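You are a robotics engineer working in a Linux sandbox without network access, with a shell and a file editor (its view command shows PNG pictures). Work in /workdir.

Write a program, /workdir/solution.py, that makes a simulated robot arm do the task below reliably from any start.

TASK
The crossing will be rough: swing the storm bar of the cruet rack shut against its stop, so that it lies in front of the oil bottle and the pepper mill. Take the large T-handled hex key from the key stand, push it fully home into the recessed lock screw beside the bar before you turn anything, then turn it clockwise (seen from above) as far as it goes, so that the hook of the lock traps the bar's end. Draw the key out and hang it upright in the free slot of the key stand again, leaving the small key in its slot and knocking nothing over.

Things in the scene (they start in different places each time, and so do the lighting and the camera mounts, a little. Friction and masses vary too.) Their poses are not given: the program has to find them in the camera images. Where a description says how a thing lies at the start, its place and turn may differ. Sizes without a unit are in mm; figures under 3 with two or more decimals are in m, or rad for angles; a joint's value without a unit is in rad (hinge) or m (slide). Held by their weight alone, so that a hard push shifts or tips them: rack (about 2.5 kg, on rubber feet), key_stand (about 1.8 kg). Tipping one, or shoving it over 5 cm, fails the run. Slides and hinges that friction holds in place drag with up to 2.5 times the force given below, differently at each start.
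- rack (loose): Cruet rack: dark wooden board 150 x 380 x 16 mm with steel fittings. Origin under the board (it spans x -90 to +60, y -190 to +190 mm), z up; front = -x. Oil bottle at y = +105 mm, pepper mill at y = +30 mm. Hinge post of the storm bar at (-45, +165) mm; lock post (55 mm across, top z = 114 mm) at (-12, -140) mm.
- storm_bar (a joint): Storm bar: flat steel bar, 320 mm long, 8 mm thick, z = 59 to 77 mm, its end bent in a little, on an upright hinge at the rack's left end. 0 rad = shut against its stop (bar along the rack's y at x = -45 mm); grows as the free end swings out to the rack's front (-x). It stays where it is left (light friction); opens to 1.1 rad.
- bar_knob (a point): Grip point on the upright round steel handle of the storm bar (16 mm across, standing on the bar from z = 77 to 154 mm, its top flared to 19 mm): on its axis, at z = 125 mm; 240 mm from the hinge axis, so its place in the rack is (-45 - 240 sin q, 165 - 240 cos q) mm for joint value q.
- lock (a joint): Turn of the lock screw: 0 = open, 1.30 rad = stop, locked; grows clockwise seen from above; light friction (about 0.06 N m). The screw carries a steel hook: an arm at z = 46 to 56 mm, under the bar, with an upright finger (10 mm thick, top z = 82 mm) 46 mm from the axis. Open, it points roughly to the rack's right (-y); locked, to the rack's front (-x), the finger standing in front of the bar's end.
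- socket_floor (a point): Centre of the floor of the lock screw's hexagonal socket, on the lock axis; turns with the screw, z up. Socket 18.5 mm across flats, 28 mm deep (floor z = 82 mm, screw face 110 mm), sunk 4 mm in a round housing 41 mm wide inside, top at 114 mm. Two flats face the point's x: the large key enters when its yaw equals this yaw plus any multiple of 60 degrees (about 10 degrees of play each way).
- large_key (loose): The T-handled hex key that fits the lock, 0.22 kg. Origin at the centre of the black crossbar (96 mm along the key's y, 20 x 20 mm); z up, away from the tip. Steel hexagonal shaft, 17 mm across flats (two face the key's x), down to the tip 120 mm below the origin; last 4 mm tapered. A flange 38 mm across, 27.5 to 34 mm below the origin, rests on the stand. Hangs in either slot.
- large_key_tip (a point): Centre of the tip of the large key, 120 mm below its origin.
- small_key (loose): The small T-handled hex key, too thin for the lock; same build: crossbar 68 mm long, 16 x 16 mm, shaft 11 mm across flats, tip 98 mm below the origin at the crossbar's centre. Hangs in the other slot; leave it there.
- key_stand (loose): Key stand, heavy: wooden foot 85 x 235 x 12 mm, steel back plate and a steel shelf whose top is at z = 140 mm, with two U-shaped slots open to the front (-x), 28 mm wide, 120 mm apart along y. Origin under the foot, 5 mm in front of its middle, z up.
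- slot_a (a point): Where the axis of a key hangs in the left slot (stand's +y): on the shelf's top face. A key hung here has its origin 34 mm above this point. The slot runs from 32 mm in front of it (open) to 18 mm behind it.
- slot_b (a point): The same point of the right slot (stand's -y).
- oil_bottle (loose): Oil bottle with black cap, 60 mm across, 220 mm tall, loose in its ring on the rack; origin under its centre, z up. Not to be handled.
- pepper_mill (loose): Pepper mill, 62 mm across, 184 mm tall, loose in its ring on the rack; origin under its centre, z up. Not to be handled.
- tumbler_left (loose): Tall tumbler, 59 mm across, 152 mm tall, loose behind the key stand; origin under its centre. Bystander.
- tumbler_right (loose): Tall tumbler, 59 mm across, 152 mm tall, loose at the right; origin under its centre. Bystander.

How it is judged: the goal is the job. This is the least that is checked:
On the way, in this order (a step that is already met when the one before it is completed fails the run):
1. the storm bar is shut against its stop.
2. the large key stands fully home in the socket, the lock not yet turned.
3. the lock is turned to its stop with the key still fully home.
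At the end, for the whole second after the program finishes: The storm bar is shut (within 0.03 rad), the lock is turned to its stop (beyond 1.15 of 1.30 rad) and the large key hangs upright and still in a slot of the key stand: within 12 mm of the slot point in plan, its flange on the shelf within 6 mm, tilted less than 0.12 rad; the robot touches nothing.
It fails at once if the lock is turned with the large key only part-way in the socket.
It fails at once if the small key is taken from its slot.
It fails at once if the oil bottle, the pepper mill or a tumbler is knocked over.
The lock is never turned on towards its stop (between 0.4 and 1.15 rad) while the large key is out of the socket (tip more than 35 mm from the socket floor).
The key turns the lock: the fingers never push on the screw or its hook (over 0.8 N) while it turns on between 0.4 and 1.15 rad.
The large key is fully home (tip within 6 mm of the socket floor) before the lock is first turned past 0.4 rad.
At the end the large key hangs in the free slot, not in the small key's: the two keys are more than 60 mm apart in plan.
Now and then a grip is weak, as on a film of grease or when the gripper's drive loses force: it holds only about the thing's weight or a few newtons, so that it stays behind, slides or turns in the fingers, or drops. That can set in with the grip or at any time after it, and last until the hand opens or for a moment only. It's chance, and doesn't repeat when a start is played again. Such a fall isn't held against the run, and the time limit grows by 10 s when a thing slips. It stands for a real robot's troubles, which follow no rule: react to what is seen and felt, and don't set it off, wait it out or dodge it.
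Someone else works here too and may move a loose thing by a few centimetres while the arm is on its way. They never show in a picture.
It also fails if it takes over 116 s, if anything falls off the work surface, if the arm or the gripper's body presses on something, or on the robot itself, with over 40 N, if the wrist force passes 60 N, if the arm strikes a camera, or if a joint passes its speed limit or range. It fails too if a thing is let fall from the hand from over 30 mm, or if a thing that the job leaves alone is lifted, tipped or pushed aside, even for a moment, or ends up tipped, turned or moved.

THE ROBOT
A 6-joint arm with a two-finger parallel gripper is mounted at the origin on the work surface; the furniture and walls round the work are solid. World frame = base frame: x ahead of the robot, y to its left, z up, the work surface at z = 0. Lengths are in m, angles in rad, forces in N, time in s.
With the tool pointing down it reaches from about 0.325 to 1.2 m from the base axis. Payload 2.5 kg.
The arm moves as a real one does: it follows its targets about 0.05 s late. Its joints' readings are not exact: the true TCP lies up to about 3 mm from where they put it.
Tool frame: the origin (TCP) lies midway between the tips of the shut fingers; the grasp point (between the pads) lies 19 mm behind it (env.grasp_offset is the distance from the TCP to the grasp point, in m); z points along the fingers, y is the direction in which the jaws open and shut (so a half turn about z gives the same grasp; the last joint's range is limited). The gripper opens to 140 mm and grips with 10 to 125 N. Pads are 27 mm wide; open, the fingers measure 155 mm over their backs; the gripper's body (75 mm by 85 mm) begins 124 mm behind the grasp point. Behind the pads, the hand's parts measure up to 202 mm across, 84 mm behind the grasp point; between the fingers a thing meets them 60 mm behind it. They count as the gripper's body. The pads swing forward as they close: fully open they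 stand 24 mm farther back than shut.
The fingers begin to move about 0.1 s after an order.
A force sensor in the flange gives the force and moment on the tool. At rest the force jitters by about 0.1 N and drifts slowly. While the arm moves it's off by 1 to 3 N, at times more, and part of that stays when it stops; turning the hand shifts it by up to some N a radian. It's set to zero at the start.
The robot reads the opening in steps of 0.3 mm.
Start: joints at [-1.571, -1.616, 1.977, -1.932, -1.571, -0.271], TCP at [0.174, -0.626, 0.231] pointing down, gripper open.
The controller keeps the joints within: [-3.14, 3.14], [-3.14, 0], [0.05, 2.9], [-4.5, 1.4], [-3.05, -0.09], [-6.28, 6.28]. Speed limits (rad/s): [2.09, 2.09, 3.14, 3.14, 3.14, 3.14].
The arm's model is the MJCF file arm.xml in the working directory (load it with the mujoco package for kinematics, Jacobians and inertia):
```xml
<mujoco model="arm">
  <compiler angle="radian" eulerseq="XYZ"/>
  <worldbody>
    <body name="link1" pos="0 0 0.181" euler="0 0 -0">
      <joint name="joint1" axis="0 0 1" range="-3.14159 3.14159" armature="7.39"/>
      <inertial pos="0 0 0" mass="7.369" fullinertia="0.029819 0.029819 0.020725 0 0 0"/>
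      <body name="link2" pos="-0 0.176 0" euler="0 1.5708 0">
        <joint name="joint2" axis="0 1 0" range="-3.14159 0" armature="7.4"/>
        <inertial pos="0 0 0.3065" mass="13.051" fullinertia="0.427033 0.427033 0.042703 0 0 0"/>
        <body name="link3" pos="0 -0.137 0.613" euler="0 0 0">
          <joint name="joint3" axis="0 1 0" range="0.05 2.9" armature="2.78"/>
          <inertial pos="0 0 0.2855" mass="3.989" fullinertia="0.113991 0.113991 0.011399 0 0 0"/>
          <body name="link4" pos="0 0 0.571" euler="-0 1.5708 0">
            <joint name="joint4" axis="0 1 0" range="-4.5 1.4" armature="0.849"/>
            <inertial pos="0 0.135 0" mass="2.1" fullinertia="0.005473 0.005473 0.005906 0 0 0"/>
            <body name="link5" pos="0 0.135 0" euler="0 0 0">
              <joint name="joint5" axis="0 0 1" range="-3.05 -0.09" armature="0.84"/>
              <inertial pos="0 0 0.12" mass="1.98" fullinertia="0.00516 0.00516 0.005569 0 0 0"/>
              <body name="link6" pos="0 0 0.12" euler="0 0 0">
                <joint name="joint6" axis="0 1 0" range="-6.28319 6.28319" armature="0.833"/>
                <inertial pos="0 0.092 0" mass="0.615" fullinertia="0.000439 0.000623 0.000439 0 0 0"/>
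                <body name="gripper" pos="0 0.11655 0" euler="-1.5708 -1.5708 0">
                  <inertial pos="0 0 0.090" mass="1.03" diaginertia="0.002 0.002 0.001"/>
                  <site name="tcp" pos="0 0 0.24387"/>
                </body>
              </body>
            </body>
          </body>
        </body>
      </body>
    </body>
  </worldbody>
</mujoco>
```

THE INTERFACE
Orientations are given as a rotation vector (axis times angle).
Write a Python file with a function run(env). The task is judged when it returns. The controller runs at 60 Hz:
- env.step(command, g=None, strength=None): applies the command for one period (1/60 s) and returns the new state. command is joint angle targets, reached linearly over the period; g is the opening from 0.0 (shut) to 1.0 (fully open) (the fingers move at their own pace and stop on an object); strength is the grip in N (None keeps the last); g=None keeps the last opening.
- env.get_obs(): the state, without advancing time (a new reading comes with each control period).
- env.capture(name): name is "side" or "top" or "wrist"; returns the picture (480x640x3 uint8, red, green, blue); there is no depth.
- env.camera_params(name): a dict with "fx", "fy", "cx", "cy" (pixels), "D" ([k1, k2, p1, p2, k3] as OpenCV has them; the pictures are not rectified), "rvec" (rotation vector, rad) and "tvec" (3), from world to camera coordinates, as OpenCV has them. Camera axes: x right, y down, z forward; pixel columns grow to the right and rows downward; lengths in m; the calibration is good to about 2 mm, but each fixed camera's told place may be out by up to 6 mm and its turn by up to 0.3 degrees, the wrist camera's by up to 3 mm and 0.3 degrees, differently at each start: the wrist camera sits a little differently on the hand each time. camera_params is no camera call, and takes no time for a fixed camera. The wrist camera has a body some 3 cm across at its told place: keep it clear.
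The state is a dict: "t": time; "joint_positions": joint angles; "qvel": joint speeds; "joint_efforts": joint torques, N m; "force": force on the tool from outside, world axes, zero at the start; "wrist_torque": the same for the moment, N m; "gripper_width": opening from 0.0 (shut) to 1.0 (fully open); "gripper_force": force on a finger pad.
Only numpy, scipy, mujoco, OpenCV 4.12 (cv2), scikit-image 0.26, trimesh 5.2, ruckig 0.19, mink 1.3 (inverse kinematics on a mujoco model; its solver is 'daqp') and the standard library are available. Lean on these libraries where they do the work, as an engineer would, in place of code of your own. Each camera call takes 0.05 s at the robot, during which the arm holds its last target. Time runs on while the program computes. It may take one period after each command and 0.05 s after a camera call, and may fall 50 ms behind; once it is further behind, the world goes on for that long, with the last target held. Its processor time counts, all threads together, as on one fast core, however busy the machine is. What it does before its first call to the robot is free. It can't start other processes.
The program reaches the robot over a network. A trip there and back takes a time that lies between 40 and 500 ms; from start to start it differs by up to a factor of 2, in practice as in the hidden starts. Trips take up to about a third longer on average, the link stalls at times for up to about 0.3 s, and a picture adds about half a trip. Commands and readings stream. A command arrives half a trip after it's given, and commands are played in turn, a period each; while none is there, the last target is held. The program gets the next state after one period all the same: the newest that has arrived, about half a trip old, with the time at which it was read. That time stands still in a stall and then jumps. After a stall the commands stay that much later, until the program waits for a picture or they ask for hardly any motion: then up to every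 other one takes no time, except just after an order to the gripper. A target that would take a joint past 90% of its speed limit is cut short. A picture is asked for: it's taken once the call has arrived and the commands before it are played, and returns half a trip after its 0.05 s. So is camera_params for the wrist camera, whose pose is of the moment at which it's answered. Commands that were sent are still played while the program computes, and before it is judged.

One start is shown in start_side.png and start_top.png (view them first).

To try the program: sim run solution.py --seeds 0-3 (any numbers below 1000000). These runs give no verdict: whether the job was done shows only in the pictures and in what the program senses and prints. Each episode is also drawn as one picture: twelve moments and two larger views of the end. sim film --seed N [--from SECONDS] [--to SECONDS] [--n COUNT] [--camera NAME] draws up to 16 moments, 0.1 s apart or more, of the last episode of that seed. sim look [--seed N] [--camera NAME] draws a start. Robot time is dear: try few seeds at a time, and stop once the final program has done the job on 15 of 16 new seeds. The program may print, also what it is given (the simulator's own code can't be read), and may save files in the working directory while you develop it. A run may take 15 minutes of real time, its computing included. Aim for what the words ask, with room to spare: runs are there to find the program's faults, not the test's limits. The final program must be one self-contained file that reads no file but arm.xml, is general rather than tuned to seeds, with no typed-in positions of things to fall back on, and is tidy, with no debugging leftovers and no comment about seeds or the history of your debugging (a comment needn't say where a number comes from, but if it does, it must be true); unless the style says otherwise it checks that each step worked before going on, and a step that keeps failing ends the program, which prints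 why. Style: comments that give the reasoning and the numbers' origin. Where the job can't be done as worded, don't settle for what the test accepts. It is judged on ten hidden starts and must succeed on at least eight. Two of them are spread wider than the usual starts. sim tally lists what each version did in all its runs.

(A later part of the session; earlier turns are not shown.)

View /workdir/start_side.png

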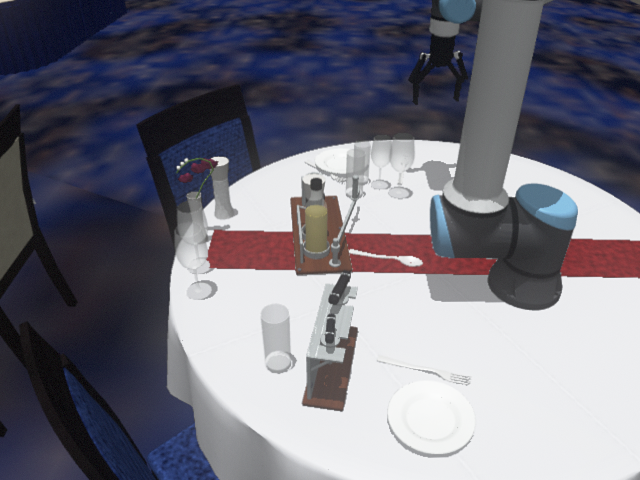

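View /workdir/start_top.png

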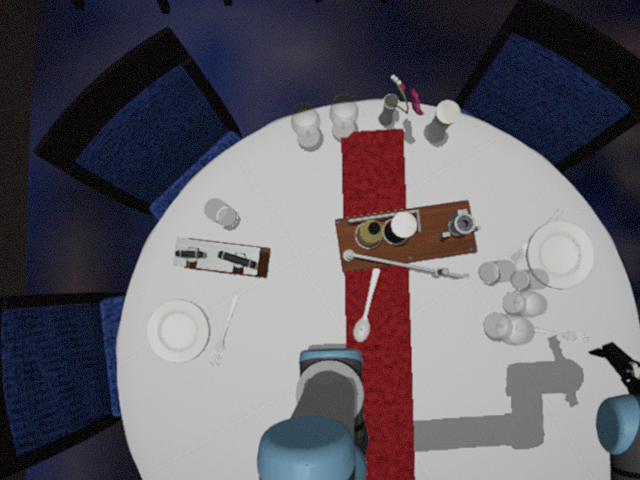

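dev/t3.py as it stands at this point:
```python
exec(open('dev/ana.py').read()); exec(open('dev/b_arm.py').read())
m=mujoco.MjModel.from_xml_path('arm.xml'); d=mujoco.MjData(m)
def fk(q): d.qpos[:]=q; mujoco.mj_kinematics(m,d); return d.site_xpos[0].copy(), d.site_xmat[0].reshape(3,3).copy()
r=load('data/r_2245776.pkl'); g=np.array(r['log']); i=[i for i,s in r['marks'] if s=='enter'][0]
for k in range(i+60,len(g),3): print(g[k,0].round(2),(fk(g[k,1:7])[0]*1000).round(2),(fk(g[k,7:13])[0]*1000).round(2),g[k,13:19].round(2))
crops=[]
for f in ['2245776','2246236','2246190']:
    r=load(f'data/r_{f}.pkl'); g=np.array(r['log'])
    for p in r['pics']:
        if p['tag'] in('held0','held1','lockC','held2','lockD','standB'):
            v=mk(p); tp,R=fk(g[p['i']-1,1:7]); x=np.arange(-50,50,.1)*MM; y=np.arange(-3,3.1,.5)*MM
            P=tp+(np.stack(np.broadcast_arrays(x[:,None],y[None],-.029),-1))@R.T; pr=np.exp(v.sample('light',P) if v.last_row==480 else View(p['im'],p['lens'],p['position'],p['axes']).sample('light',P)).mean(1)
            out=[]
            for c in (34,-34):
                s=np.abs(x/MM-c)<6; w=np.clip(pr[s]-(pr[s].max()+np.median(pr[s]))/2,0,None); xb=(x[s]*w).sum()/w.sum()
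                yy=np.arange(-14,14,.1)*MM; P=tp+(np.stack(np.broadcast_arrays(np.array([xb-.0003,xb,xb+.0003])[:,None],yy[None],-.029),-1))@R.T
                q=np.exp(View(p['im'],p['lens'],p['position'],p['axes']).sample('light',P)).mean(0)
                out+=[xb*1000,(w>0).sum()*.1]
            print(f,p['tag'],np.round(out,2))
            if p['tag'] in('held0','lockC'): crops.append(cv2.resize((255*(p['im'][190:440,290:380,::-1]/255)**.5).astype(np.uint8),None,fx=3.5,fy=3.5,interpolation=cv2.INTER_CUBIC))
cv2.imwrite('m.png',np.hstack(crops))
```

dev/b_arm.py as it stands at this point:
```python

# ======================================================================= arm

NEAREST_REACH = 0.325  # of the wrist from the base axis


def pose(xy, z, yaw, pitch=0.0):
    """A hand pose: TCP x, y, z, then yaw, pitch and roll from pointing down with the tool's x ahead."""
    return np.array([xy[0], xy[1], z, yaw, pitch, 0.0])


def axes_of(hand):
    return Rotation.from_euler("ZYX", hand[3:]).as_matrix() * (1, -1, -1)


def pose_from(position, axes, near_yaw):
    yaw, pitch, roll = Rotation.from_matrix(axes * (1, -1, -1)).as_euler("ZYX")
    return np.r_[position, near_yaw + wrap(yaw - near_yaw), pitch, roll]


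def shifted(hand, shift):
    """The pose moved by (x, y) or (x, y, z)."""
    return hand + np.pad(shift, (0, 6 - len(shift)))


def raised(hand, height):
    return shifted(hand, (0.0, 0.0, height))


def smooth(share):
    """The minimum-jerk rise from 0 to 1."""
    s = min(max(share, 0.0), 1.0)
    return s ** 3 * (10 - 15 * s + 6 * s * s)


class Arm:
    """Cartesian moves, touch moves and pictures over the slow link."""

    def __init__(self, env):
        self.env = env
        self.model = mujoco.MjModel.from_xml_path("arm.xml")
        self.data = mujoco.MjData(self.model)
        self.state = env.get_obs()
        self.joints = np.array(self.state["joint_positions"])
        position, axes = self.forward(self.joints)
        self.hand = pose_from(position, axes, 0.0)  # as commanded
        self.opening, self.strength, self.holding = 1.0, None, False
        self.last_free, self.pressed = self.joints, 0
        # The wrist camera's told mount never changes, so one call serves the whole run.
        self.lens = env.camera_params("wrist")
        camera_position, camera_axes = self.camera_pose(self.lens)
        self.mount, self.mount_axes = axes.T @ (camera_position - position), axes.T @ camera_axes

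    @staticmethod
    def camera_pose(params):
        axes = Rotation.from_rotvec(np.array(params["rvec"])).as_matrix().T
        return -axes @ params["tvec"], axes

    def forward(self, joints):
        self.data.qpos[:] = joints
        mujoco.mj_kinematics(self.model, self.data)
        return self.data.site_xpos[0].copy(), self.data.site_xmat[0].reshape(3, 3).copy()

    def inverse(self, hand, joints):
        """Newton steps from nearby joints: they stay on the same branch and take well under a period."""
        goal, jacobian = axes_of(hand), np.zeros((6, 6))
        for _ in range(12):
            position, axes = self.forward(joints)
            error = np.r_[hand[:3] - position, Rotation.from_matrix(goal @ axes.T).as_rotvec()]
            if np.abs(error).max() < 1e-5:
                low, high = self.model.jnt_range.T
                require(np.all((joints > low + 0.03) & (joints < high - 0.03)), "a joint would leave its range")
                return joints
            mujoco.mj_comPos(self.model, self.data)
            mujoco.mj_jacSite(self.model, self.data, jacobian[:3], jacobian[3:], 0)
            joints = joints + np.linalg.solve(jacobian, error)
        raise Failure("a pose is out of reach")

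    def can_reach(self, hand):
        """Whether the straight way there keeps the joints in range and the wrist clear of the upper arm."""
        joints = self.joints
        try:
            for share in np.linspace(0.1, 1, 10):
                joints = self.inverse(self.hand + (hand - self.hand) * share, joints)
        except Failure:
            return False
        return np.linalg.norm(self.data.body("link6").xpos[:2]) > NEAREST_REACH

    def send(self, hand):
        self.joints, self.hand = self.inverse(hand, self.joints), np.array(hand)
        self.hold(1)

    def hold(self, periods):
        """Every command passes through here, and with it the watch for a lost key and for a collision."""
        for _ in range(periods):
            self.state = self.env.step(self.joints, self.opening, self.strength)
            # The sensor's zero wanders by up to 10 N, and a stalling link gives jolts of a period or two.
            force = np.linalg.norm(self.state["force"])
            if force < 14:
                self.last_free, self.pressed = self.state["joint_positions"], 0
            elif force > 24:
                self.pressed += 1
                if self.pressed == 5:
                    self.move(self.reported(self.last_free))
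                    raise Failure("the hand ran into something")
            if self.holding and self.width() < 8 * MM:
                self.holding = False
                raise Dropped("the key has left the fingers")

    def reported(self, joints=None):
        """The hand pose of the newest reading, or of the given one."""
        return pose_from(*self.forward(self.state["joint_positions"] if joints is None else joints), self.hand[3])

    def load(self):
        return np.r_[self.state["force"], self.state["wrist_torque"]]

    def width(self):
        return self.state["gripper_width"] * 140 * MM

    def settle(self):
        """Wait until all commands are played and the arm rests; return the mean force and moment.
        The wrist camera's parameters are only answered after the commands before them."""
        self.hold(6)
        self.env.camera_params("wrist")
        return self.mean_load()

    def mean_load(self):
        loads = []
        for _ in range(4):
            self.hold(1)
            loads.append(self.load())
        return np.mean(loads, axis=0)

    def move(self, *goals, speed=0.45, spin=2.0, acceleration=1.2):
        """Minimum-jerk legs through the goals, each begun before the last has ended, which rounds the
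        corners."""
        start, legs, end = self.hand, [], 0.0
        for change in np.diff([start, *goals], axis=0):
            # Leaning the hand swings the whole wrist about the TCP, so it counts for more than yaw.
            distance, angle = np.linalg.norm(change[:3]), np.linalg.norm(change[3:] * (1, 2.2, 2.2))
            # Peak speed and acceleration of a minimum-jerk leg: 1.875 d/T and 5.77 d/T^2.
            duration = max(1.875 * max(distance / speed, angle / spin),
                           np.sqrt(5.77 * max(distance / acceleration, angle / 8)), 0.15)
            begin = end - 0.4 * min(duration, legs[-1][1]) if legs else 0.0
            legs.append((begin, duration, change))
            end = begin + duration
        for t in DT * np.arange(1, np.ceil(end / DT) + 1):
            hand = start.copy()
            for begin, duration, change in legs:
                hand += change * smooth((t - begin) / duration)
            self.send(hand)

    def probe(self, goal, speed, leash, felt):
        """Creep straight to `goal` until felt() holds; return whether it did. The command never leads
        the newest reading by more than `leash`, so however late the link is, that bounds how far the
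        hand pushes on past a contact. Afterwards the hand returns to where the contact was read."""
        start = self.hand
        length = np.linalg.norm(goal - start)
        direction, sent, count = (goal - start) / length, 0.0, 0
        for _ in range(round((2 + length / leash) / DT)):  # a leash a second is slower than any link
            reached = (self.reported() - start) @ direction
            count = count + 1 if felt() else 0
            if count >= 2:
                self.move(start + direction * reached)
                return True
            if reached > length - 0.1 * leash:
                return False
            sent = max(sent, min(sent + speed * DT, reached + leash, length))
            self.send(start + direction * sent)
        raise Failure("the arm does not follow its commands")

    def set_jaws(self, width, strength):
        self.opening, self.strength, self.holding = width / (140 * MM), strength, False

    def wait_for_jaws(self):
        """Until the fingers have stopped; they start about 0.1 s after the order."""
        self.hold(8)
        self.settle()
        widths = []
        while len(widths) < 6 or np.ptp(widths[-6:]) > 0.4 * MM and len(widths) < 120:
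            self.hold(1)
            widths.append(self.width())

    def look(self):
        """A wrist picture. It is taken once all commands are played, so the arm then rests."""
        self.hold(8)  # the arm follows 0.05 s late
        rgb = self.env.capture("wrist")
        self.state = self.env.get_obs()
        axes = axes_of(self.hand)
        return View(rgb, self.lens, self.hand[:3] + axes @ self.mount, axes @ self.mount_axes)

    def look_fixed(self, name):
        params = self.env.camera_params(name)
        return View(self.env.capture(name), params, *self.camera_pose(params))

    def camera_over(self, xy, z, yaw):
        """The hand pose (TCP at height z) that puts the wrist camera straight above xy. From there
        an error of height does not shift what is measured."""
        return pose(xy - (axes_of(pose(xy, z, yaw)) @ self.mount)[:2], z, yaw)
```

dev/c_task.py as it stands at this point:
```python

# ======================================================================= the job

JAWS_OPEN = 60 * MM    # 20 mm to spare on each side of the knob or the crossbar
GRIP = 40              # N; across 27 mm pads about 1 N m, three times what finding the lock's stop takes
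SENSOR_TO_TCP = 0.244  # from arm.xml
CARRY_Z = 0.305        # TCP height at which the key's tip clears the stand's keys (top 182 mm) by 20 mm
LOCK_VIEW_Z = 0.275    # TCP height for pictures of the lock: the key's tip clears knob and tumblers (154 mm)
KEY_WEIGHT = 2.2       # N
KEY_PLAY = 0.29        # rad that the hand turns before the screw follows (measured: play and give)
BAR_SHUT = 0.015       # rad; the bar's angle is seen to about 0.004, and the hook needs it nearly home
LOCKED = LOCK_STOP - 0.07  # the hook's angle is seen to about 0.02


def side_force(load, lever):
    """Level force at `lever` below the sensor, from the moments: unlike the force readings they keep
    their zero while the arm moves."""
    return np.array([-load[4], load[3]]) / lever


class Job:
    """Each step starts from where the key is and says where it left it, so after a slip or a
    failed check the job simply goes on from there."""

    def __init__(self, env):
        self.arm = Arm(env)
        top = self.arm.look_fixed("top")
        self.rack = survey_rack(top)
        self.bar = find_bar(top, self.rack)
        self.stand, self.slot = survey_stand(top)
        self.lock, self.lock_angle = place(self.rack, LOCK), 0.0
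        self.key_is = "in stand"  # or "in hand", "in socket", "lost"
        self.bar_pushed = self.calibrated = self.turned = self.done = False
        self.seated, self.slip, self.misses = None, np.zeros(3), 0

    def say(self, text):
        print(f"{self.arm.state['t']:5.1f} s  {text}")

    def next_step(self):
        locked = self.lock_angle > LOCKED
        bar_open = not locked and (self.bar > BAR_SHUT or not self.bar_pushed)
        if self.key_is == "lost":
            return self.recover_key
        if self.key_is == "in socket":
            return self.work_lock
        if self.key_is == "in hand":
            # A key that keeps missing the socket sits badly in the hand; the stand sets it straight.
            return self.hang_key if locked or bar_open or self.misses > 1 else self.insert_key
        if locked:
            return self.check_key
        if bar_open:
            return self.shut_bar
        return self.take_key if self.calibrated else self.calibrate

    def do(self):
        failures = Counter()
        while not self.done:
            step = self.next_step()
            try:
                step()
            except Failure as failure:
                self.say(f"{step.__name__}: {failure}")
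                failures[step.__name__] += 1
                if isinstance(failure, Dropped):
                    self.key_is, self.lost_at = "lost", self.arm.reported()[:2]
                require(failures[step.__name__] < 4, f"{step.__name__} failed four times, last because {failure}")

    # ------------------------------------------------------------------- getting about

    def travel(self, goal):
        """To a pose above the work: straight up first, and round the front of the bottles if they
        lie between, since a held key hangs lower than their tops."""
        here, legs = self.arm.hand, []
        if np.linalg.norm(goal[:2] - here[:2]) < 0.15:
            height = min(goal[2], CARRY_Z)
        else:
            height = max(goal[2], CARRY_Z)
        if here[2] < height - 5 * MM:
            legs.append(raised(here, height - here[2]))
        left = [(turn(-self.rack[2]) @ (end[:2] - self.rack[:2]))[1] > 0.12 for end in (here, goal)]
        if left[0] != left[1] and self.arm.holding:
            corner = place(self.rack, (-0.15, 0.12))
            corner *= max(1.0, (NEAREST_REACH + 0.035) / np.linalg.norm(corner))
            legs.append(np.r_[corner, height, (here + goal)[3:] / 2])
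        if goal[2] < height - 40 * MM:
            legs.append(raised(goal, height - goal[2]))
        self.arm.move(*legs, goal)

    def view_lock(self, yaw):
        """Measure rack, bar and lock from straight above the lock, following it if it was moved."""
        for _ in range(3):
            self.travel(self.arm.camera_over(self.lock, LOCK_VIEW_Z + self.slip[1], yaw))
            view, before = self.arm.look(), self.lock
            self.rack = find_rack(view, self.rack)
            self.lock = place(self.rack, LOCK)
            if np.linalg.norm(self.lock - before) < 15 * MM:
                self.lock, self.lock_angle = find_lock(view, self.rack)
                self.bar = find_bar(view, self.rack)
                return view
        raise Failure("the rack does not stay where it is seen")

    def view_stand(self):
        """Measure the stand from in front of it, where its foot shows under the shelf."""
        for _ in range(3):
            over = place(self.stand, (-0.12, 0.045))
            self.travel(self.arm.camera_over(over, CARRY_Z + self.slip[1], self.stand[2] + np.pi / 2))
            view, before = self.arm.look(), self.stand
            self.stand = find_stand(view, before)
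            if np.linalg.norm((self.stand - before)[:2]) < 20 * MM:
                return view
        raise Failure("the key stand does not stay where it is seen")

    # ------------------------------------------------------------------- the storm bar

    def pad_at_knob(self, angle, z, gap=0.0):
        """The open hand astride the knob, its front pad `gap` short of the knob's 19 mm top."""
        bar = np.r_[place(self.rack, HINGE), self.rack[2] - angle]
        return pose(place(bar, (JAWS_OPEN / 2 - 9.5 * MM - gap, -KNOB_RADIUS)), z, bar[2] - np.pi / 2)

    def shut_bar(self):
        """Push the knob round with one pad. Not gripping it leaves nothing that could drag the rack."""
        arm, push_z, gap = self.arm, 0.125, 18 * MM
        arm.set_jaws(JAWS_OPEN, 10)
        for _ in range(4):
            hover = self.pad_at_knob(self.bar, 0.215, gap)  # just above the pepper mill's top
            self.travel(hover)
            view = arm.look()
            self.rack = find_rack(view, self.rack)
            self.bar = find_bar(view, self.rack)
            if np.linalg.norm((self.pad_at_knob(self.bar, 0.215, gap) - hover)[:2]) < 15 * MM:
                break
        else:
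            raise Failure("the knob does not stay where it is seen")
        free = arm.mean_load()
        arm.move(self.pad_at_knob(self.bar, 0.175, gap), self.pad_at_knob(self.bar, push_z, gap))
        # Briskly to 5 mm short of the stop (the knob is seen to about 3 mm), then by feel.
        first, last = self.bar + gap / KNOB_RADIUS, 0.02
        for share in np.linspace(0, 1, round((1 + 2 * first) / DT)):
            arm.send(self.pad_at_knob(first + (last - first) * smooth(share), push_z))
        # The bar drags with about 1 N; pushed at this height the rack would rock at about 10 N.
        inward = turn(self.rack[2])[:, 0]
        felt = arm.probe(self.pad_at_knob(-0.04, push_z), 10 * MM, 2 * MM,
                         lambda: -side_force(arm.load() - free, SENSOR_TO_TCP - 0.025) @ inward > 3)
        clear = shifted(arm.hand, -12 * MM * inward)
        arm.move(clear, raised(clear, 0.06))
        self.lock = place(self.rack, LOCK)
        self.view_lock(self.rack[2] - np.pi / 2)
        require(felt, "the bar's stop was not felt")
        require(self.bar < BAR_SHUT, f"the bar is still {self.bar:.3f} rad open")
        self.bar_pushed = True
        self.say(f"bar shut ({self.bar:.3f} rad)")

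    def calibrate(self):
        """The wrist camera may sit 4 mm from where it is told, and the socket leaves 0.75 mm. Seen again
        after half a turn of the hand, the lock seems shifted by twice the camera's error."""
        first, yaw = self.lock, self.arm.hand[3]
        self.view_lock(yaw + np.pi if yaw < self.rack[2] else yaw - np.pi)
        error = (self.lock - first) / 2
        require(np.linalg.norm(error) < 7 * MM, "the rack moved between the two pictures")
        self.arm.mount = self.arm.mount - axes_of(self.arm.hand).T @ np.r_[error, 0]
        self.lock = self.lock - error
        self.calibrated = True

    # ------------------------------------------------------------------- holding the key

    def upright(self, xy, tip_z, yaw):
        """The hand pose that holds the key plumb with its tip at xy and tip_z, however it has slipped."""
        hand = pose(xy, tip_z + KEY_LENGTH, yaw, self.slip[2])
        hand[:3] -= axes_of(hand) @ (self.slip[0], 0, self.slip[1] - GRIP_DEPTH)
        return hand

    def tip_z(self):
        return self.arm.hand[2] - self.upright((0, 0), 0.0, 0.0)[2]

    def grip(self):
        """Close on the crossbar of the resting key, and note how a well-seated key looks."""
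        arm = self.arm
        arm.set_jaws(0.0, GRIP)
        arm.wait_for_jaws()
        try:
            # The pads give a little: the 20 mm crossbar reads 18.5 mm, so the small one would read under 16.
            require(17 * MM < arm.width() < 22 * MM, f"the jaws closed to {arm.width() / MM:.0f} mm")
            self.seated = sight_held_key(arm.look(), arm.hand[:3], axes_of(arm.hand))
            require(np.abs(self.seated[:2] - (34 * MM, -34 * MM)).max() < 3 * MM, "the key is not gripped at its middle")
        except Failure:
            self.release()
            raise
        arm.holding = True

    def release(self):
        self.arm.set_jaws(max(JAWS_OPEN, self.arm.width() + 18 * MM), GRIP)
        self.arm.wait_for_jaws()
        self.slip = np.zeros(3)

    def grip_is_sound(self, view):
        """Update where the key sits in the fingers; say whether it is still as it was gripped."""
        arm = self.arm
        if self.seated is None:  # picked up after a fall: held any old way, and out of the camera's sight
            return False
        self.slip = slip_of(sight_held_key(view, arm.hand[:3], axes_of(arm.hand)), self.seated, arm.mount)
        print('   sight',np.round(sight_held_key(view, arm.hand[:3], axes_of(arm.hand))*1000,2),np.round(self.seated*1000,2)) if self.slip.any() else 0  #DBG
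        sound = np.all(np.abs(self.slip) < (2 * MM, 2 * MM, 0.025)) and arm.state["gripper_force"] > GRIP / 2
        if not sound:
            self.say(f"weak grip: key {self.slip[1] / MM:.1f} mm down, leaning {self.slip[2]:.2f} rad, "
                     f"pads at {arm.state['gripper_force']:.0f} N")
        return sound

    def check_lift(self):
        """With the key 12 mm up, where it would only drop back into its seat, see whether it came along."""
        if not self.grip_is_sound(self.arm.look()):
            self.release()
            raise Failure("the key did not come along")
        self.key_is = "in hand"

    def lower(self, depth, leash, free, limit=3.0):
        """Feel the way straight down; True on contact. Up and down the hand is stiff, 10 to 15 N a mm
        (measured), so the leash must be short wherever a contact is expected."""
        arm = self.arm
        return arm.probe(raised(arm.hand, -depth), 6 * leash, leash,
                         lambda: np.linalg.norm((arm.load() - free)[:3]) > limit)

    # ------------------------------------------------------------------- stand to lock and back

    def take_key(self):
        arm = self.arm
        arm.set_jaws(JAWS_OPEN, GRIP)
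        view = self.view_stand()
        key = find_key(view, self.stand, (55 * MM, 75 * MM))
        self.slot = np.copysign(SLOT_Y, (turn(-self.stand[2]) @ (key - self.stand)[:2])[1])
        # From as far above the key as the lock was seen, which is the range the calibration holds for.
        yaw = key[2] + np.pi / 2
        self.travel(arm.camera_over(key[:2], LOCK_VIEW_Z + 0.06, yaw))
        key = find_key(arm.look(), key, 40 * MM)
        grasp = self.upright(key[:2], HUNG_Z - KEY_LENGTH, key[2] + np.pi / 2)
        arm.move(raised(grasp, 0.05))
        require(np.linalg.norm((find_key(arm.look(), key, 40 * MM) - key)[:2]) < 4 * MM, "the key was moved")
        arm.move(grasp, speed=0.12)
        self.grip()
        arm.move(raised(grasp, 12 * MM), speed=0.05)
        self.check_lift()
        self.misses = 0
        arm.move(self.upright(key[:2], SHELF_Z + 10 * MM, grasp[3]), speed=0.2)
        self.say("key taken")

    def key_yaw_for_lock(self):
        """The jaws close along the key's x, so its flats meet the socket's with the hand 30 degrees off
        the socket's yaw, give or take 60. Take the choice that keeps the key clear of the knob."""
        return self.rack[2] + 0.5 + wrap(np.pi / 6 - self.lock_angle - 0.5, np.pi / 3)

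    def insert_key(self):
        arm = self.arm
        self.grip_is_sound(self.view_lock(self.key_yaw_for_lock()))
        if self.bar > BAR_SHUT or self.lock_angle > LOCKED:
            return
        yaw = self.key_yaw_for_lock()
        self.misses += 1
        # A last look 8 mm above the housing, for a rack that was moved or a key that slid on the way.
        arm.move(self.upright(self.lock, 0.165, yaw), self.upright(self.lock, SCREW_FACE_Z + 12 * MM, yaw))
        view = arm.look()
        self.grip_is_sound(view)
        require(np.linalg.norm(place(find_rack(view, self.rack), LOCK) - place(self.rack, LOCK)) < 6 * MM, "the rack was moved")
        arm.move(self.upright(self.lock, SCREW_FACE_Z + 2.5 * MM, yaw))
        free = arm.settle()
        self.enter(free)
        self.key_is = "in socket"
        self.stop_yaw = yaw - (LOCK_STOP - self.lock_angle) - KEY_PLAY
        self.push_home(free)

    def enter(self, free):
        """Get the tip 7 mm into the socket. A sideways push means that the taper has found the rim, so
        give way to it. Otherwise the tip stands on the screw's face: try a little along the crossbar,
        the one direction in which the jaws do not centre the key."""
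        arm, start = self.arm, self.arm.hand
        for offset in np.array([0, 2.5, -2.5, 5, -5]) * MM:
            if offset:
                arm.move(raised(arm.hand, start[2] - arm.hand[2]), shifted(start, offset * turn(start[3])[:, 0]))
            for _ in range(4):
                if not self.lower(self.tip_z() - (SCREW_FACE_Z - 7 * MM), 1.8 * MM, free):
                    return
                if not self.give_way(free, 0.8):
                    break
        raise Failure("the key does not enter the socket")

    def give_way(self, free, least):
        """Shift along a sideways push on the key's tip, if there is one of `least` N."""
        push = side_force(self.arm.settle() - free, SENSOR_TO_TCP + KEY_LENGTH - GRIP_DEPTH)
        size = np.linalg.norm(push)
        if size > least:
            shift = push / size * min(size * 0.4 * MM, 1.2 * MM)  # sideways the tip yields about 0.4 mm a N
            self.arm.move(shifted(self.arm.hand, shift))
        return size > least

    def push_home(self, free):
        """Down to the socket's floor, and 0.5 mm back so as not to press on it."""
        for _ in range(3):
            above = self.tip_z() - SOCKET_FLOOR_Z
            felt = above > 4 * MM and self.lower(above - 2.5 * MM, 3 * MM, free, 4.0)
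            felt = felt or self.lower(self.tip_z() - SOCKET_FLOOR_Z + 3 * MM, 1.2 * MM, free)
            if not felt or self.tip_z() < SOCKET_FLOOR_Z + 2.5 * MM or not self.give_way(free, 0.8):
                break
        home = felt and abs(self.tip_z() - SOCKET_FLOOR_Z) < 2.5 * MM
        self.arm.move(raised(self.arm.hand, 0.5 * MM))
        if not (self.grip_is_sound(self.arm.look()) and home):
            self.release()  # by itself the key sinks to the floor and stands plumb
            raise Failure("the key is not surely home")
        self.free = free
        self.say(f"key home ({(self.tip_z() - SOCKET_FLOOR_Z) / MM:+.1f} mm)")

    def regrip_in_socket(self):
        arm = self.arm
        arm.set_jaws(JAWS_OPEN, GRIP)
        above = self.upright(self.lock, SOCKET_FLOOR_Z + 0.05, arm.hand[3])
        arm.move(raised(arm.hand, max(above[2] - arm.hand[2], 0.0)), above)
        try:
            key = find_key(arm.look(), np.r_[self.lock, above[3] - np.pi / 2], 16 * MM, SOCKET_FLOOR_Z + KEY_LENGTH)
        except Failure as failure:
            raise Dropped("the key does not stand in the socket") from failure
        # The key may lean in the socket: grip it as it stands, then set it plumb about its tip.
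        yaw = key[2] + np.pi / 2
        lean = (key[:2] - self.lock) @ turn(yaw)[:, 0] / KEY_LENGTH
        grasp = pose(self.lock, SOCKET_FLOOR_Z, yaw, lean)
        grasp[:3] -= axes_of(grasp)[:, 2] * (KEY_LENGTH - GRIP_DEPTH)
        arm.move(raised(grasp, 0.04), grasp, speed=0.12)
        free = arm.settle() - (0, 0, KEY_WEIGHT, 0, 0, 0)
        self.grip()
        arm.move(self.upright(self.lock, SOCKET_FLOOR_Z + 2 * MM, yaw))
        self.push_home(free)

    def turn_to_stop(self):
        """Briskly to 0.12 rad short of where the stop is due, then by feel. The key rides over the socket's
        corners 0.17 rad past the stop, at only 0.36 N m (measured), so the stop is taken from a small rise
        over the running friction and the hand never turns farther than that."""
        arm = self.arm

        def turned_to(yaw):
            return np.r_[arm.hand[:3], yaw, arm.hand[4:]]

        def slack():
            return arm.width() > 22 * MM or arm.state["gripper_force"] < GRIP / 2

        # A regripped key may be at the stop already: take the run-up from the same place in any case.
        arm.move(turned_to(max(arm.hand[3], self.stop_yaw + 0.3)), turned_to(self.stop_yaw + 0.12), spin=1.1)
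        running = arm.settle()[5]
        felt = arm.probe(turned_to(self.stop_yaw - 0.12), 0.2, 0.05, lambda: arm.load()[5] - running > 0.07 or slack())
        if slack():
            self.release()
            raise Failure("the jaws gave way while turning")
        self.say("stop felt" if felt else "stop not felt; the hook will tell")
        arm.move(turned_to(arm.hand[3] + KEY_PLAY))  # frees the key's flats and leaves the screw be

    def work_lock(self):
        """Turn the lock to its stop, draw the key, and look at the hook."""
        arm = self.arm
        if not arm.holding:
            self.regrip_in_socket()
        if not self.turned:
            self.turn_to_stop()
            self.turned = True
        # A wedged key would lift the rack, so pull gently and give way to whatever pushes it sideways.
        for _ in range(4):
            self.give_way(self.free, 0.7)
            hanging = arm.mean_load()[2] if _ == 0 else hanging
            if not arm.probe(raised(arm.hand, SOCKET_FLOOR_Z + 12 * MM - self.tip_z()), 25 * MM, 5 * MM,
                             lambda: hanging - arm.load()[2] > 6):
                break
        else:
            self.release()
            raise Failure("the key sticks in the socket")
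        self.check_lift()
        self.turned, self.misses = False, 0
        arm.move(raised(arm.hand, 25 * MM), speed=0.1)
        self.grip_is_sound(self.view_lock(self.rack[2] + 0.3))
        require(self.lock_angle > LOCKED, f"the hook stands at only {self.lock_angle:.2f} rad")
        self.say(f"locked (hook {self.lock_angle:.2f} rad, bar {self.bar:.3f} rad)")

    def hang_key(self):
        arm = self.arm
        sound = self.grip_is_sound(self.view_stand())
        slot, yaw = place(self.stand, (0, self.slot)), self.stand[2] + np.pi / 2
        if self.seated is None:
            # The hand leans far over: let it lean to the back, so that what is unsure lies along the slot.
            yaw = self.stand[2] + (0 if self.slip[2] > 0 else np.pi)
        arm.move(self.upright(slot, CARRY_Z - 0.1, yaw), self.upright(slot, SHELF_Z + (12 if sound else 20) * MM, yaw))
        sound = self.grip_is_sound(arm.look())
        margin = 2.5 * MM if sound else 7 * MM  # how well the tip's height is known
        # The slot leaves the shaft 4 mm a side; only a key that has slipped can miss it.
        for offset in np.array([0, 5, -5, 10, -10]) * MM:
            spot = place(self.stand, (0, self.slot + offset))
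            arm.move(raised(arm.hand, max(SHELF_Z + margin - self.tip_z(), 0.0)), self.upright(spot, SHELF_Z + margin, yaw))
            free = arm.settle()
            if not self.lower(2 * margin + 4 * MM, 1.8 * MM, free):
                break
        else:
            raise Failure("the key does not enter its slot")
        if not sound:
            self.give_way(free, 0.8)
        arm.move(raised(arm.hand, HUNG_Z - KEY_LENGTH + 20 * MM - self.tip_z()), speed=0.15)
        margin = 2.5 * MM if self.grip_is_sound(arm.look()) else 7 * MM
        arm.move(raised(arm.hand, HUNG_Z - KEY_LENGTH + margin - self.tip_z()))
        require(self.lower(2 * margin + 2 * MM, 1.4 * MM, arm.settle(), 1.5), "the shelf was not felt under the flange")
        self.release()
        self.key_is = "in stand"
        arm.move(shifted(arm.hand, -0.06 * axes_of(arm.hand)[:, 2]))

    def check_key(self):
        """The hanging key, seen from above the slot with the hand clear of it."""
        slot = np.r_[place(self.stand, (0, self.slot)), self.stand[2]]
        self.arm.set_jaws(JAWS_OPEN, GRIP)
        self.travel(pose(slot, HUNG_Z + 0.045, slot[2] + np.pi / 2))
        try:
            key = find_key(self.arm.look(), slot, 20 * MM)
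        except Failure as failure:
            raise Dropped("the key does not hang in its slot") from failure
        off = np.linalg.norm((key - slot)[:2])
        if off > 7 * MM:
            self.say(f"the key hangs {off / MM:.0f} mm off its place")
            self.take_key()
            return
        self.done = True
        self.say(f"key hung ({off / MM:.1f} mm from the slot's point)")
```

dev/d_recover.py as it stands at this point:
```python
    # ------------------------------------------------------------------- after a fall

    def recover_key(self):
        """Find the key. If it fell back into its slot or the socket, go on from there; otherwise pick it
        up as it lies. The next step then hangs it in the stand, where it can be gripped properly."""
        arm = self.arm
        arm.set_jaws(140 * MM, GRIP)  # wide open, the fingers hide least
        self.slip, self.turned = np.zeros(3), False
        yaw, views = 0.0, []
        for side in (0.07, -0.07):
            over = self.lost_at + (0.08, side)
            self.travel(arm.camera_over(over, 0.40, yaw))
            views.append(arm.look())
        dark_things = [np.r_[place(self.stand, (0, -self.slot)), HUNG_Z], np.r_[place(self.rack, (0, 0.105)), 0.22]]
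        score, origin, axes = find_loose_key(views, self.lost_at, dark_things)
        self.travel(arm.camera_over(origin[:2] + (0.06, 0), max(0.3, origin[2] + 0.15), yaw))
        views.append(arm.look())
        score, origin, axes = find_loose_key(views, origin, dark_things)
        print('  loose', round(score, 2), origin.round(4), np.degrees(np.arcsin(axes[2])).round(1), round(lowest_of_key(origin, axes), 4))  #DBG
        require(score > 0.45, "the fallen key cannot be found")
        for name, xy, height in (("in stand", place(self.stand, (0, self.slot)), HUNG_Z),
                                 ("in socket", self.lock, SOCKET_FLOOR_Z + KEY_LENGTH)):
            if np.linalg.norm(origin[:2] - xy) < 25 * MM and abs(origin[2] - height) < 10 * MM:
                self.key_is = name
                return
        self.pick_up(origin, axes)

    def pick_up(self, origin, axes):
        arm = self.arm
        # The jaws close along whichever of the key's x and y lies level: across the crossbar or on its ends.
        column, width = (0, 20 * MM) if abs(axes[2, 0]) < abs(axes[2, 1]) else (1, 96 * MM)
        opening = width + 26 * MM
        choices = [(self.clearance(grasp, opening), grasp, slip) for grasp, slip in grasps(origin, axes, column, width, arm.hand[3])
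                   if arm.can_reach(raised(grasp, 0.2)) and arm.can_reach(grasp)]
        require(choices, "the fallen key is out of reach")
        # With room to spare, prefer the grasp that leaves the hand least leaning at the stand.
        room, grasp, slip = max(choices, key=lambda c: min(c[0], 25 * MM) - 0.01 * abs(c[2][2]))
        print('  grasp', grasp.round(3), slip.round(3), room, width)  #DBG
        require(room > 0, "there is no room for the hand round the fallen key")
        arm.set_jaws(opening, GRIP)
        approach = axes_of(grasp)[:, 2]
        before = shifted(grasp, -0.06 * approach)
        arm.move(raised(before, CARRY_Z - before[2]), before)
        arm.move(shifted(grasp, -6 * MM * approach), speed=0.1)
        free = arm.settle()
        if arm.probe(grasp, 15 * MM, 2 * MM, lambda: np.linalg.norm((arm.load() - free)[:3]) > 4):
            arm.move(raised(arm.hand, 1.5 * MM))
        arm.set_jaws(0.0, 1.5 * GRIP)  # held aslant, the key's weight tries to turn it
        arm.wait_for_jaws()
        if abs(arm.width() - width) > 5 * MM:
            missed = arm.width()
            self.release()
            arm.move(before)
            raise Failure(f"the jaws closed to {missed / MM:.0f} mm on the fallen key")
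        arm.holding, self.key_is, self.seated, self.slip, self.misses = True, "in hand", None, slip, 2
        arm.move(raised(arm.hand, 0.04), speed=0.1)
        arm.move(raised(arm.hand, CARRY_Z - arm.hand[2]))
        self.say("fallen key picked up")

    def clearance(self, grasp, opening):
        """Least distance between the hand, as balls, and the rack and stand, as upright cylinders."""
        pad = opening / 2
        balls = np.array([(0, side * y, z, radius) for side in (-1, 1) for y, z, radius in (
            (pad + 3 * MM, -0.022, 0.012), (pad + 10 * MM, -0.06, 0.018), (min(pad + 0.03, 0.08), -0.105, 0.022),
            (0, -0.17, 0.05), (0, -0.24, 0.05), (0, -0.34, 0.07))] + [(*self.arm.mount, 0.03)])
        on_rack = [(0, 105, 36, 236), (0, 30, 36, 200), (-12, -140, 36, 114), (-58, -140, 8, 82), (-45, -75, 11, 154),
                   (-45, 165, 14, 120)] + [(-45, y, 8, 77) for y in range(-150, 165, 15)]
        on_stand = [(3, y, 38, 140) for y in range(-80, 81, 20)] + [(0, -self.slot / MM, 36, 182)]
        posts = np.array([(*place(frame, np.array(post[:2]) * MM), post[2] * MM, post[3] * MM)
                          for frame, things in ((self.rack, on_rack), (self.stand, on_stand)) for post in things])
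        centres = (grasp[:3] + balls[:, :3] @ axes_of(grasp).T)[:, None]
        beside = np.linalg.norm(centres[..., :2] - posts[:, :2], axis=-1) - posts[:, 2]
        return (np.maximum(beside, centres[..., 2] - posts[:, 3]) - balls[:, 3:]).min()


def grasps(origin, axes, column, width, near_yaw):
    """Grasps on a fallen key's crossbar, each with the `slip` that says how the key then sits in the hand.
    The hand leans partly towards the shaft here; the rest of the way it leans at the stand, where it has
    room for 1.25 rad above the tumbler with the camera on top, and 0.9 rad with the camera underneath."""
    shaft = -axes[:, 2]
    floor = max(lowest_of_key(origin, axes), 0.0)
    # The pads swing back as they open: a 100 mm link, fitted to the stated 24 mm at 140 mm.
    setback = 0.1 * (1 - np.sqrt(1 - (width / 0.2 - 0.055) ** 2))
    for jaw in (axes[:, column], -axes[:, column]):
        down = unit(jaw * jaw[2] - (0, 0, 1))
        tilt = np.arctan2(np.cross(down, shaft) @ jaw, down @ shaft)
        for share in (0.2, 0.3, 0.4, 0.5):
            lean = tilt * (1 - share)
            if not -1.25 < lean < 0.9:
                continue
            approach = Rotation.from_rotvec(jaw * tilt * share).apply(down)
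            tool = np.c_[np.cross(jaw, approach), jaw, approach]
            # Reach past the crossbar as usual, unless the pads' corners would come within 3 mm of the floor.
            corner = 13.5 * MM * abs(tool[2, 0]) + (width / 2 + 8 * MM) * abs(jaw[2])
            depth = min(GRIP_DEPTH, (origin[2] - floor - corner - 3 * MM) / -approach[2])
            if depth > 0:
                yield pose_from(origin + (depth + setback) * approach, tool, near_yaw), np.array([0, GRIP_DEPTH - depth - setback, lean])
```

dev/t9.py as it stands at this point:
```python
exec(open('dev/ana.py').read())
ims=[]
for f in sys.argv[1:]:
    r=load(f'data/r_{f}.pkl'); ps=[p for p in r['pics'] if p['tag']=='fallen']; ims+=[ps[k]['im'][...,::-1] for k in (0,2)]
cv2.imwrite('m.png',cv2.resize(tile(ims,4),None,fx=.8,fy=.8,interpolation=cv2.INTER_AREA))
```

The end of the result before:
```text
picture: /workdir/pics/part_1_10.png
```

```bash
cd /workdir; python - <<'E'
s=open('dev/b_arm.py').read()
s=s.replace('''then yaw, pitch and roll from pointing down with the tool's x ahead."""
    return np.array([xy[0], xy[1], z, yaw, pitch, 0.0])''','''the yaw of the tool's x, and the pitch about the (level) jaw axis."""
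    return np.array([xy[0], xy[1], z, yaw, pitch])''')
s=s.replace('from_euler("ZYX", hand[3:])','from_euler("ZY", hand[3:])').replace('''    yaw, pitch, roll = Rotation''','''    yaw, pitch, _ = Rotation''').replace("wrap(yaw - near_yaw), pitch, roll]","wrap(yaw - near_yaw), pitch]").replace("(0, 6 - len","(0, 5 - len").replace("(1, 2.2, 2.2)","(1, 1.8)")
s=s.replace('''NEAREST_REACH = 0.325  # of the wrist from the base axis


''','').replace("> NEAREST_REACH","> 0.29")
open('dev/b_arm.py','w').write(s)

s=open('dev/c_task.py').read()
a=s.index("    def travel("); b=s.index("    def view_stand")
s=s[:a]+'''    def travel(self, goal):
        """To a pose above the work, straight up first. A held key hangs lower than the bottles' tops, so it
        goes round their front, and far enough out that it would fall on open cloth."""
        here, legs = self.arm.hand, []
        far = np.linalg.norm(goal[:2] - here[:2]) > 0.15
        height = max(goal[2], CARRY_Z) if far else min(goal[2], CARRY_Z)
        if here[2] < height - 5 * MM:
            legs.append(raised(here, height - here[2]))
        start, end = ((turn(-self.rack[2]) @ (hand[:2] - self.rack[:2]))[1] for hand in (here, goal))
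        if far and self.arm.holding:
            for y in sorted((0.13, -0.06), reverse=bool(start > end)):
                if min(start, end) < y < max(start, end):
                    corner = place(self.rack, (-0.19, y))
                    corner *= max(1.0, 0.36 / np.linalg.norm(corner))  # the arm reaches no nearer than 0.325
                    legs.append(np.r_[corner, height, (here + (goal - here) * (y - start) / (end - start))[3:]])
        if goal[2] < height - 40 * MM:
            legs.append(raised(goal, height - goal[2]))
        self.arm.move(*legs, goal)

    def view_lock(self, yaw):
        """Measure the rack and the lock from straight above the lock, following it if it was moved."""
        self.lock_in_view = False
        for _ in range(3):
            self.travel(self.arm.camera_over(self.lock, LOCK_VIEW_Z + max(self.slip[1], 0), yaw))
            view, before = self.arm.look(), self.lock
            self.rack = find_rack(view, self.rack)
            self.lock = place(self.rack, LOCK)
            if np.linalg.norm(self.lock - before) < 15 * MM:
                self.lock, self.lock_angle = find_lock(view, self.rack)
                self.lock_in_view = True
                return view
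        raise Failure("the rack does not stay where it is seen")

'''+s[b:]
s=s.replace("CARRY_Z + self.slip[1]","CARRY_Z + max(self.slip[1], 0)")
s=s.replace("        self.view_lock(self.rack[2] - np.pi / 2)\n","        self.bar = find_bar(self.view_lock(self.rack[2] - np.pi / 2), self.rack)\n")
s=s.replace("        first, yaw = self.lock, self.arm.hand[3]\n","        if not self.lock_in_view:\n            self.view_lock(self.arm.hand[3])\n        first, yaw = self.lock, self.arm.hand[3]\n")
s=s.replace('''        self.bar_pushed = self.calibrated = self.turned = self.done = False
        self.seated, self.slip, self.misses = None, np.zeros(3), 0
''','''        self.bar_pushed = self.lock_in_view = self.calibrated = self.turned = self.done = False
        self.seated = None        # how the key looked in the fingers when it was gripped
        self.slip = np.zeros(3)   # how it has moved in them since (see slip_of)
        self.misses = 0           # tries at the socket with the present grip
        self.stop_yaw = None      # hand yaw at which the lock's stop is due
        self.free = None          # the sensor's reading with the key held clear of the socket
        self.lost_at = None       # where the hand was when the key left it
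''')
s=s.replace('''        self.grip_is_sound(self.view_lock(self.key_yaw_for_lock()))
''','''        view = self.view_lock(self.key_yaw_for_lock())
        self.grip_is_sound(view)
        self.bar = find_bar(view, self.rack)
''')
s=s.replace('''        self.stop_yaw = yaw - (LOCK_STOP - self.lock_angle) - KEY_PLAY
''','').replace('''        self.misses += 1
''','''        self.stop_yaw = yaw - (LOCK_STOP - self.lock_angle) - KEY_PLAY
        self.misses += 1
''')
a=s.index("        # A last look 8 mm"); b=s.index("    def regrip_in_socket")
s=s[:a]+'''        # A last look from just above the housing, for a rack that was moved or a key that slid on the way.
        arm.move(self.upright(self.lock, 0.165, yaw), self.upright(self.lock, SCREW_FACE_Z + self.margin() + 10 * MM, yaw))
        view = arm.look()
        self.grip_is_sound(view)
        require(np.linalg.norm(place(find_rack(view, self.rack), LOCK) - place(self.rack, LOCK)) < 6 * MM, "the rack was moved")
        arm.move(self.upright(self.lock, SCREW_FACE_Z + self.margin(), yaw))
        self.free = arm.settle()
        self.enter()
        self.key_is = "in socket"
        self.push_home()

    def enter(self):
        """Get the tip 7 mm into the socket. A sideways push means that the taper has found the rim, so
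        give way to it. Otherwise the tip stands on the screw's face: try a little along the crossbar,
        the one direction in which the jaws do not centre the key."""
        arm, start = self.arm, self.arm.hand
        for offset in np.array([0, 3, -3, 6, -6]) * MM:
            if offset:
                arm.move(raised(arm.hand, start[2] - arm.hand[2]))
                arm.move(shifted(start, offset * turn(start[3])[:, 0]))
            for _ in range(4):
                if not self.lower(self.tip_z() - (SCREW_FACE_Z - self.margin() - 4.5 * MM), 1.8 * MM, self.free):
                    return
                if not self.give_way(self.free):
                    break
        self.misses = 2
        raise Failure("the key does not enter the socket")

    def give_way(self, free):
        """Shift along a sideways push on the key's tip, if there is one."""
        push = side_force(self.arm.settle() - free, SENSOR_TO_TCP + KEY_LENGTH - GRIP_DEPTH)
        size = np.linalg.norm(push)
        if size > 0.7:
            # Sideways the tip yields about 0.4 mm a N (measured).
            self.arm.move(shifted(self.arm.hand, push / size * min(size * 0.4 * MM, 1.2 * MM)))
        return size > 0.7

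    def push_home(self):
        """Down to the socket's floor, and 0.5 mm back so as not to press on it. Nothing is turned unless the
        floor was felt at its height with the key seen unmoved in the fingers."""
        for _ in range(3):
            above = self.tip_z() - SOCKET_FLOOR_Z - self.margin()
            felt = above > 1.5 * MM and self.lower(above, 2.6 * MM, self.free, 4.0)
            felt = felt or self.lower(self.tip_z() - SOCKET_FLOOR_Z + 3 * MM, 1.2 * MM, self.free, 3.0)
            if not felt or self.tip_z() < SOCKET_FLOOR_Z + 3 * MM or not self.give_way(self.free):
                break
        gap = self.tip_z() - SOCKET_FLOOR_Z
        self.arm.move(raised(self.arm.hand, 0.5 * MM))
        if self.grip_is_sound(self.arm.look()) and felt and abs(gap) < 3 * MM:
            self.say(f"key home (floor felt {gap / MM:+.1f} mm from its height)")
            return
        if self.tip_z() < SCREW_FACE_Z - 6 * MM:
            self.release()  # by itself the key sinks to the floor, to be gripped afresh
        else:
            self.key_is, self.misses = "in hand", 2  # it only slid up between the pads
        raise Failure("the key is not surely home")

'''+s[b:]
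s=s.replace('''        above = self.upright(self.lock, SOCKET_FLOOR_Z + 0.05, arm.hand[3])
        arm.move(raised(arm.hand, max(above[2] - arm.hand[2], 0.0)), above)
''','''        # From the middle of the key's turn, so that of its two like yaws the one on that turn is found.
        above = self.upright(self.lock, SOCKET_FLOOR_Z + 0.05, self.stop_yaw + 0.85)
        arm.move(raised(arm.hand, max(above[2] - arm.hand[2], 0.0)))
        arm.move(above)
''')
s=s.replace('''        free = arm.settle() - (0, 0, KEY_WEIGHT, 0, 0, 0)
''','''        self.free = arm.settle() - (0, 0, KEY_WEIGHT, 0, 0, 0)
''').replace("self.push_home(free)","self.push_home()")
s=s.replace('''            self.give_way(self.free, 0.7)
            hanging = arm.mean_load()[2] if _ == 0 else hanging
''','''            self.give_way(self.free)
''').replace("lambda: hanging - arm.load()[2] > 6","lambda: self.free[2] - arm.load()[2] > 7")
s=s.replace('''        self.grip_is_sound(self.view_lock(self.rack[2] + 0.3))
''','''        view = self.view_lock(self.rack[2] + 0.3)
        self.bar = find_bar(view, self.rack)
        self.grip_is_sound(view)
''')
s=s.replace("def lower(self, depth, leash, free, limit=3.0):","def lower(self, depth, leash, free, limit=2.0):")
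s=s.replace('''    def grip(self):''','''    def margin(self):
        """How far the tip's height may be out: the hanging key sets it to about 1 mm, a slip to several."""
        return 7 * MM if self.slip.any() else 2.5 * MM

    def grip(self):''')
a=s.index("    def hang_key"); b=s.index("        self.release()\n        self.key_is = \"in stand\"")
s=s[:a]+'''    def hang_key(self):
        arm = self.arm
        self.grip_is_sound(self.view_stand())
        slot, yaw = place(self.stand, (0, self.slot)), self.stand[2] + np.pi / 2
        if self.seated is None:
            # The hand leans far over: let it lean to the back, so that what is unsure lies along the slot.
            yaw = self.stand[2] + (0 if self.slip[2] > 0 else np.pi)
        arm.move(self.upright(slot, CARRY_Z - 0.1, yaw), self.upright(slot, SHELF_Z + self.margin() + 10 * MM, yaw))
        self.grip_is_sound(arm.look())
        # The slot leaves the shaft 4 mm a side; only a key that has slipped can miss it.
        for offset in np.array([0, 5, -5, 10, -10]) * MM:
            if offset:
                arm.move(raised(arm.hand, SHELF_Z + self.margin() - self.tip_z()))
            arm.move(self.upright(place(self.stand, (0, self.slot + offset)), SHELF_Z + self.margin(), yaw))
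            free = arm.settle()
            if not self.lower(2 * self.margin() + 3 * MM, 2 * MM, free, 2.5):
                break
        else:
            raise Failure("the key does not enter its slot")
        if self.slip.any():
            self.give_way(free)
        rest = HUNG_Z - KEY_LENGTH
        arm.move(raised(arm.hand, rest + 20 * MM - self.tip_z()), speed=0.15)
        self.grip_is_sound(arm.look())
        arm.move(raised(arm.hand, rest + self.margin() - self.tip_z()))
        require(self.lower(2 * self.margin() + 2 * MM, 1.4 * MM, arm.settle(), 1.5), "the shelf was not felt under the flange")
'''+s[b:]
open('dev/c_task.py','w').write(s)

s=open('dev/d_recover.py').read()
s=s.replace("self.slip, self.turned = np.zeros(3), False","self.slip = np.zeros(3)")
s=s.replace("        yaw, views = 0.0, []\n        for side in (0.07, -0.07):\n            over = self.lost_at + (0.08, side)\n            self.travel(arm.camera_over(over, 0.40, yaw))","        views = []\n        for side in (0.07, -0.07):\n            self.travel(arm.camera_over(self.clear_of_base(self.lost_at + (0.07, side)), 0.40, 0.0))")
s=s.replace("        score, origin, axes = find_loose_key(views, self.lost_at, dark_things)\n        self.travel(arm.camera_over(origin[:2] + (0.06, 0), max(0.3, origin[2] + 0.15), yaw))","        origin = find_loose_key(views, self.lost_at, dark_things)[1]\n        self.travel(arm.camera_over(self.clear_of_base(origin[:2]), max(0.29, origin[2] + 0.15), 0.0))")
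s=s.replace("self.clear_of_base(","camera_spot(")
a=s.index("        # The jaws close along whichever"); b=s.index("        require(choices")
s=s[:a]+'''        # The jaws close level and square to the shaft: on the crossbar's ends if the key lies flat, across
        # it if it is propped on one end or stands. A key that is rolled about its shaft hangs just as well.
        jaw = unit(np.cross(axes[:, 2 if abs(axes[2, 2]) < 0.75 else 1], (0, 0, 1)))
        width = 96 * MM if abs(jaw @ axes[:, 1]) > 0.7 else 20 * MM
        opening = width + 26 * MM
        floor = max(lowest_of_key(origin, axes), 0.0)
        # A pad that comes down on the rack's board or the stand's foot finds it by feel, but starts above it.
        choices = [(self.clearance(grasp, opening), grasp, slip)
                   for grasp, slip in grasps(origin, -axes[:, 2], jaw, width, floor, arm.hand[3])
                   if arm.can_reach(raised(grasp, 0.25)) and arm.can_reach(grasp)]
'''+s[b:]
a=s.index("        arm.move(shifted(grasp, -6"); b=s.index("        arm.set_jaws(0.0, 1.5")
s=s[:a]+'''        arm.move(shifted(grasp, -18 * MM * approach), speed=0.1)
        free = arm.settle()
        if arm.probe(grasp, 15 * MM, 2.4 * MM, lambda: np.linalg.norm((arm.load() - free)[:3]) > 4):
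            arm.move(shifted(arm.hand, -2.5 * MM * approach))  # the pads swing forward as they close
        slip[1] += (grasp - arm.hand)[:3] @ approach
'''+s[b:]
s=s.replace("        # A pad that comes down on the rack's board or the stand's foot finds it by feel, but starts above it.\n","")
s=s.replace("        arm.move(shifted(grasp, -18","        # The last stretch by feel, since a pad may come down on the rack's board or the stand's foot.\n        arm.move(shifted(grasp, -18")
s=s.replace("        arm.move(raised(arm.hand, 0.04), speed=0.1)\n        arm.move(raised(arm.hand, CARRY_Z - arm.hand[2]))\n","        arm.move(raised(arm.hand, 0.03), raised(arm.hand, CARRY_Z - arm.hand[2]), acceleration=0.8)\n")
a=s.index("def grasps(")
s=s[:a]+'''def camera_spot(xy):
    """xy, or as near to it as the camera gets with the hand 84 mm nearer the base than it."""
    return xy * max(1.0, 0.44 / np.linalg.norm(xy))


def grasps(origin, shaft, jaw, width, floor, near_yaw):
    """Grasps on a fallen key's crossbar, each with the `slip` that says how the key then sits in the hand.
    The hand leans partly towards the shaft here; the rest of the way it leans at the stand, where it has
    room for 1.25 rad above the tumbler with the camera on top, and 0.9 rad with the camera underneath."""
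    # The pads swing back as they open: a 100 mm link, fitted to the stated 24 mm at 140 mm.
    setback = 0.1 * (1 - np.sqrt(1 - (width / 0.2 - 0.055) ** 2))
    for side in (1, -1):
        ahead = side * np.array([-jaw[1], jaw[0]])  # the tool's x, in plan
        yaw = near_yaw + wrap(np.arctan2(ahead[1], ahead[0]) - near_yaw)
        tilt = np.arctan2(shaft[:2] @ ahead, -shaft[2])
        for share in (0.15, 0.2, 0.3, 0.4, 0.5):
            lean, grasp = tilt * (1 - share), pose(origin, origin[2], yaw, -tilt * share)
            # Reach past the crossbar as usual, unless the pads' corners would come within 3 mm of the floor.
            room = origin[2] - floor - 13.5 * MM * abs(np.sin(grasp[4])) - 3 * MM
            depth = min(GRIP_DEPTH, room / np.cos(grasp[4])) + setback
            if -1.25 < lean < 0.9:
                yield shifted(grasp, depth * axes_of(grasp)[:, 2]), np.array([0, GRIP_DEPTH - depth, lean])

'''
open('dev/d_recover.py','w').write(s)
E
cat > dev/t12.py <<'E'
exec(open('dev/ana.py').read())
_f=fit_loose_key
def fit_loose_key(ev,*a):
    r=_f(ev,*a); print('   ',ev.__name__,round(r[0],2),r[1],np.degrees(np.arcsin(r[2][2])).round()); return r
r=load(f'data/r_2551548.pkl'); ps=[p for p in r['pics'] if p['tag']=='fallen'][:2]; vs=[mk(p) for p in ps]; j=r['job']
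find_loose_key(vs,vs[0].position[:2]-(.084,0),[np.r_[place(j['stand'],(0,-j['slot'])),.174]])
E
python dev/t12.py
```

```text
    crossbar_evidence 0.37 [ 0.5968 -0.0993  0.0476] [ -6. -73.  17.]
    crossbar_evidence 0.51 [ 0.589  -0.0926  0.1326] [ 10. -76. -10.]
    crossbar_evidence 0.47 [0.4449 0.0243 0.028 ] [ 20. -54.  28.]
    crossbar_evidence 0.53 [0.4618 0.0175 0.1186] [-12. -69. -17.]
    key_evidence 0.38 [0.4614 0.0171 0.1148] [ 19. -68. -10.]
    key_evidence 0.4 [0.4593 0.0187 0.104 ] [  5. -67.  23.]
    key_evidence 0.32 [0.4626 0.0165 0.1212] [-21. -68.  -2.]
    key_evidence 0.32 [ 0.5894 -0.0929  0.1303] [ 14. -75.  -3.]
    key_evidence 0.4 [ 0.5889 -0.0906  0.1437] [ -1. -76.  14.]
    key_evidence 0.36 [ 0.5894 -0.0931  0.1247] [  4. -77. -12.]
```

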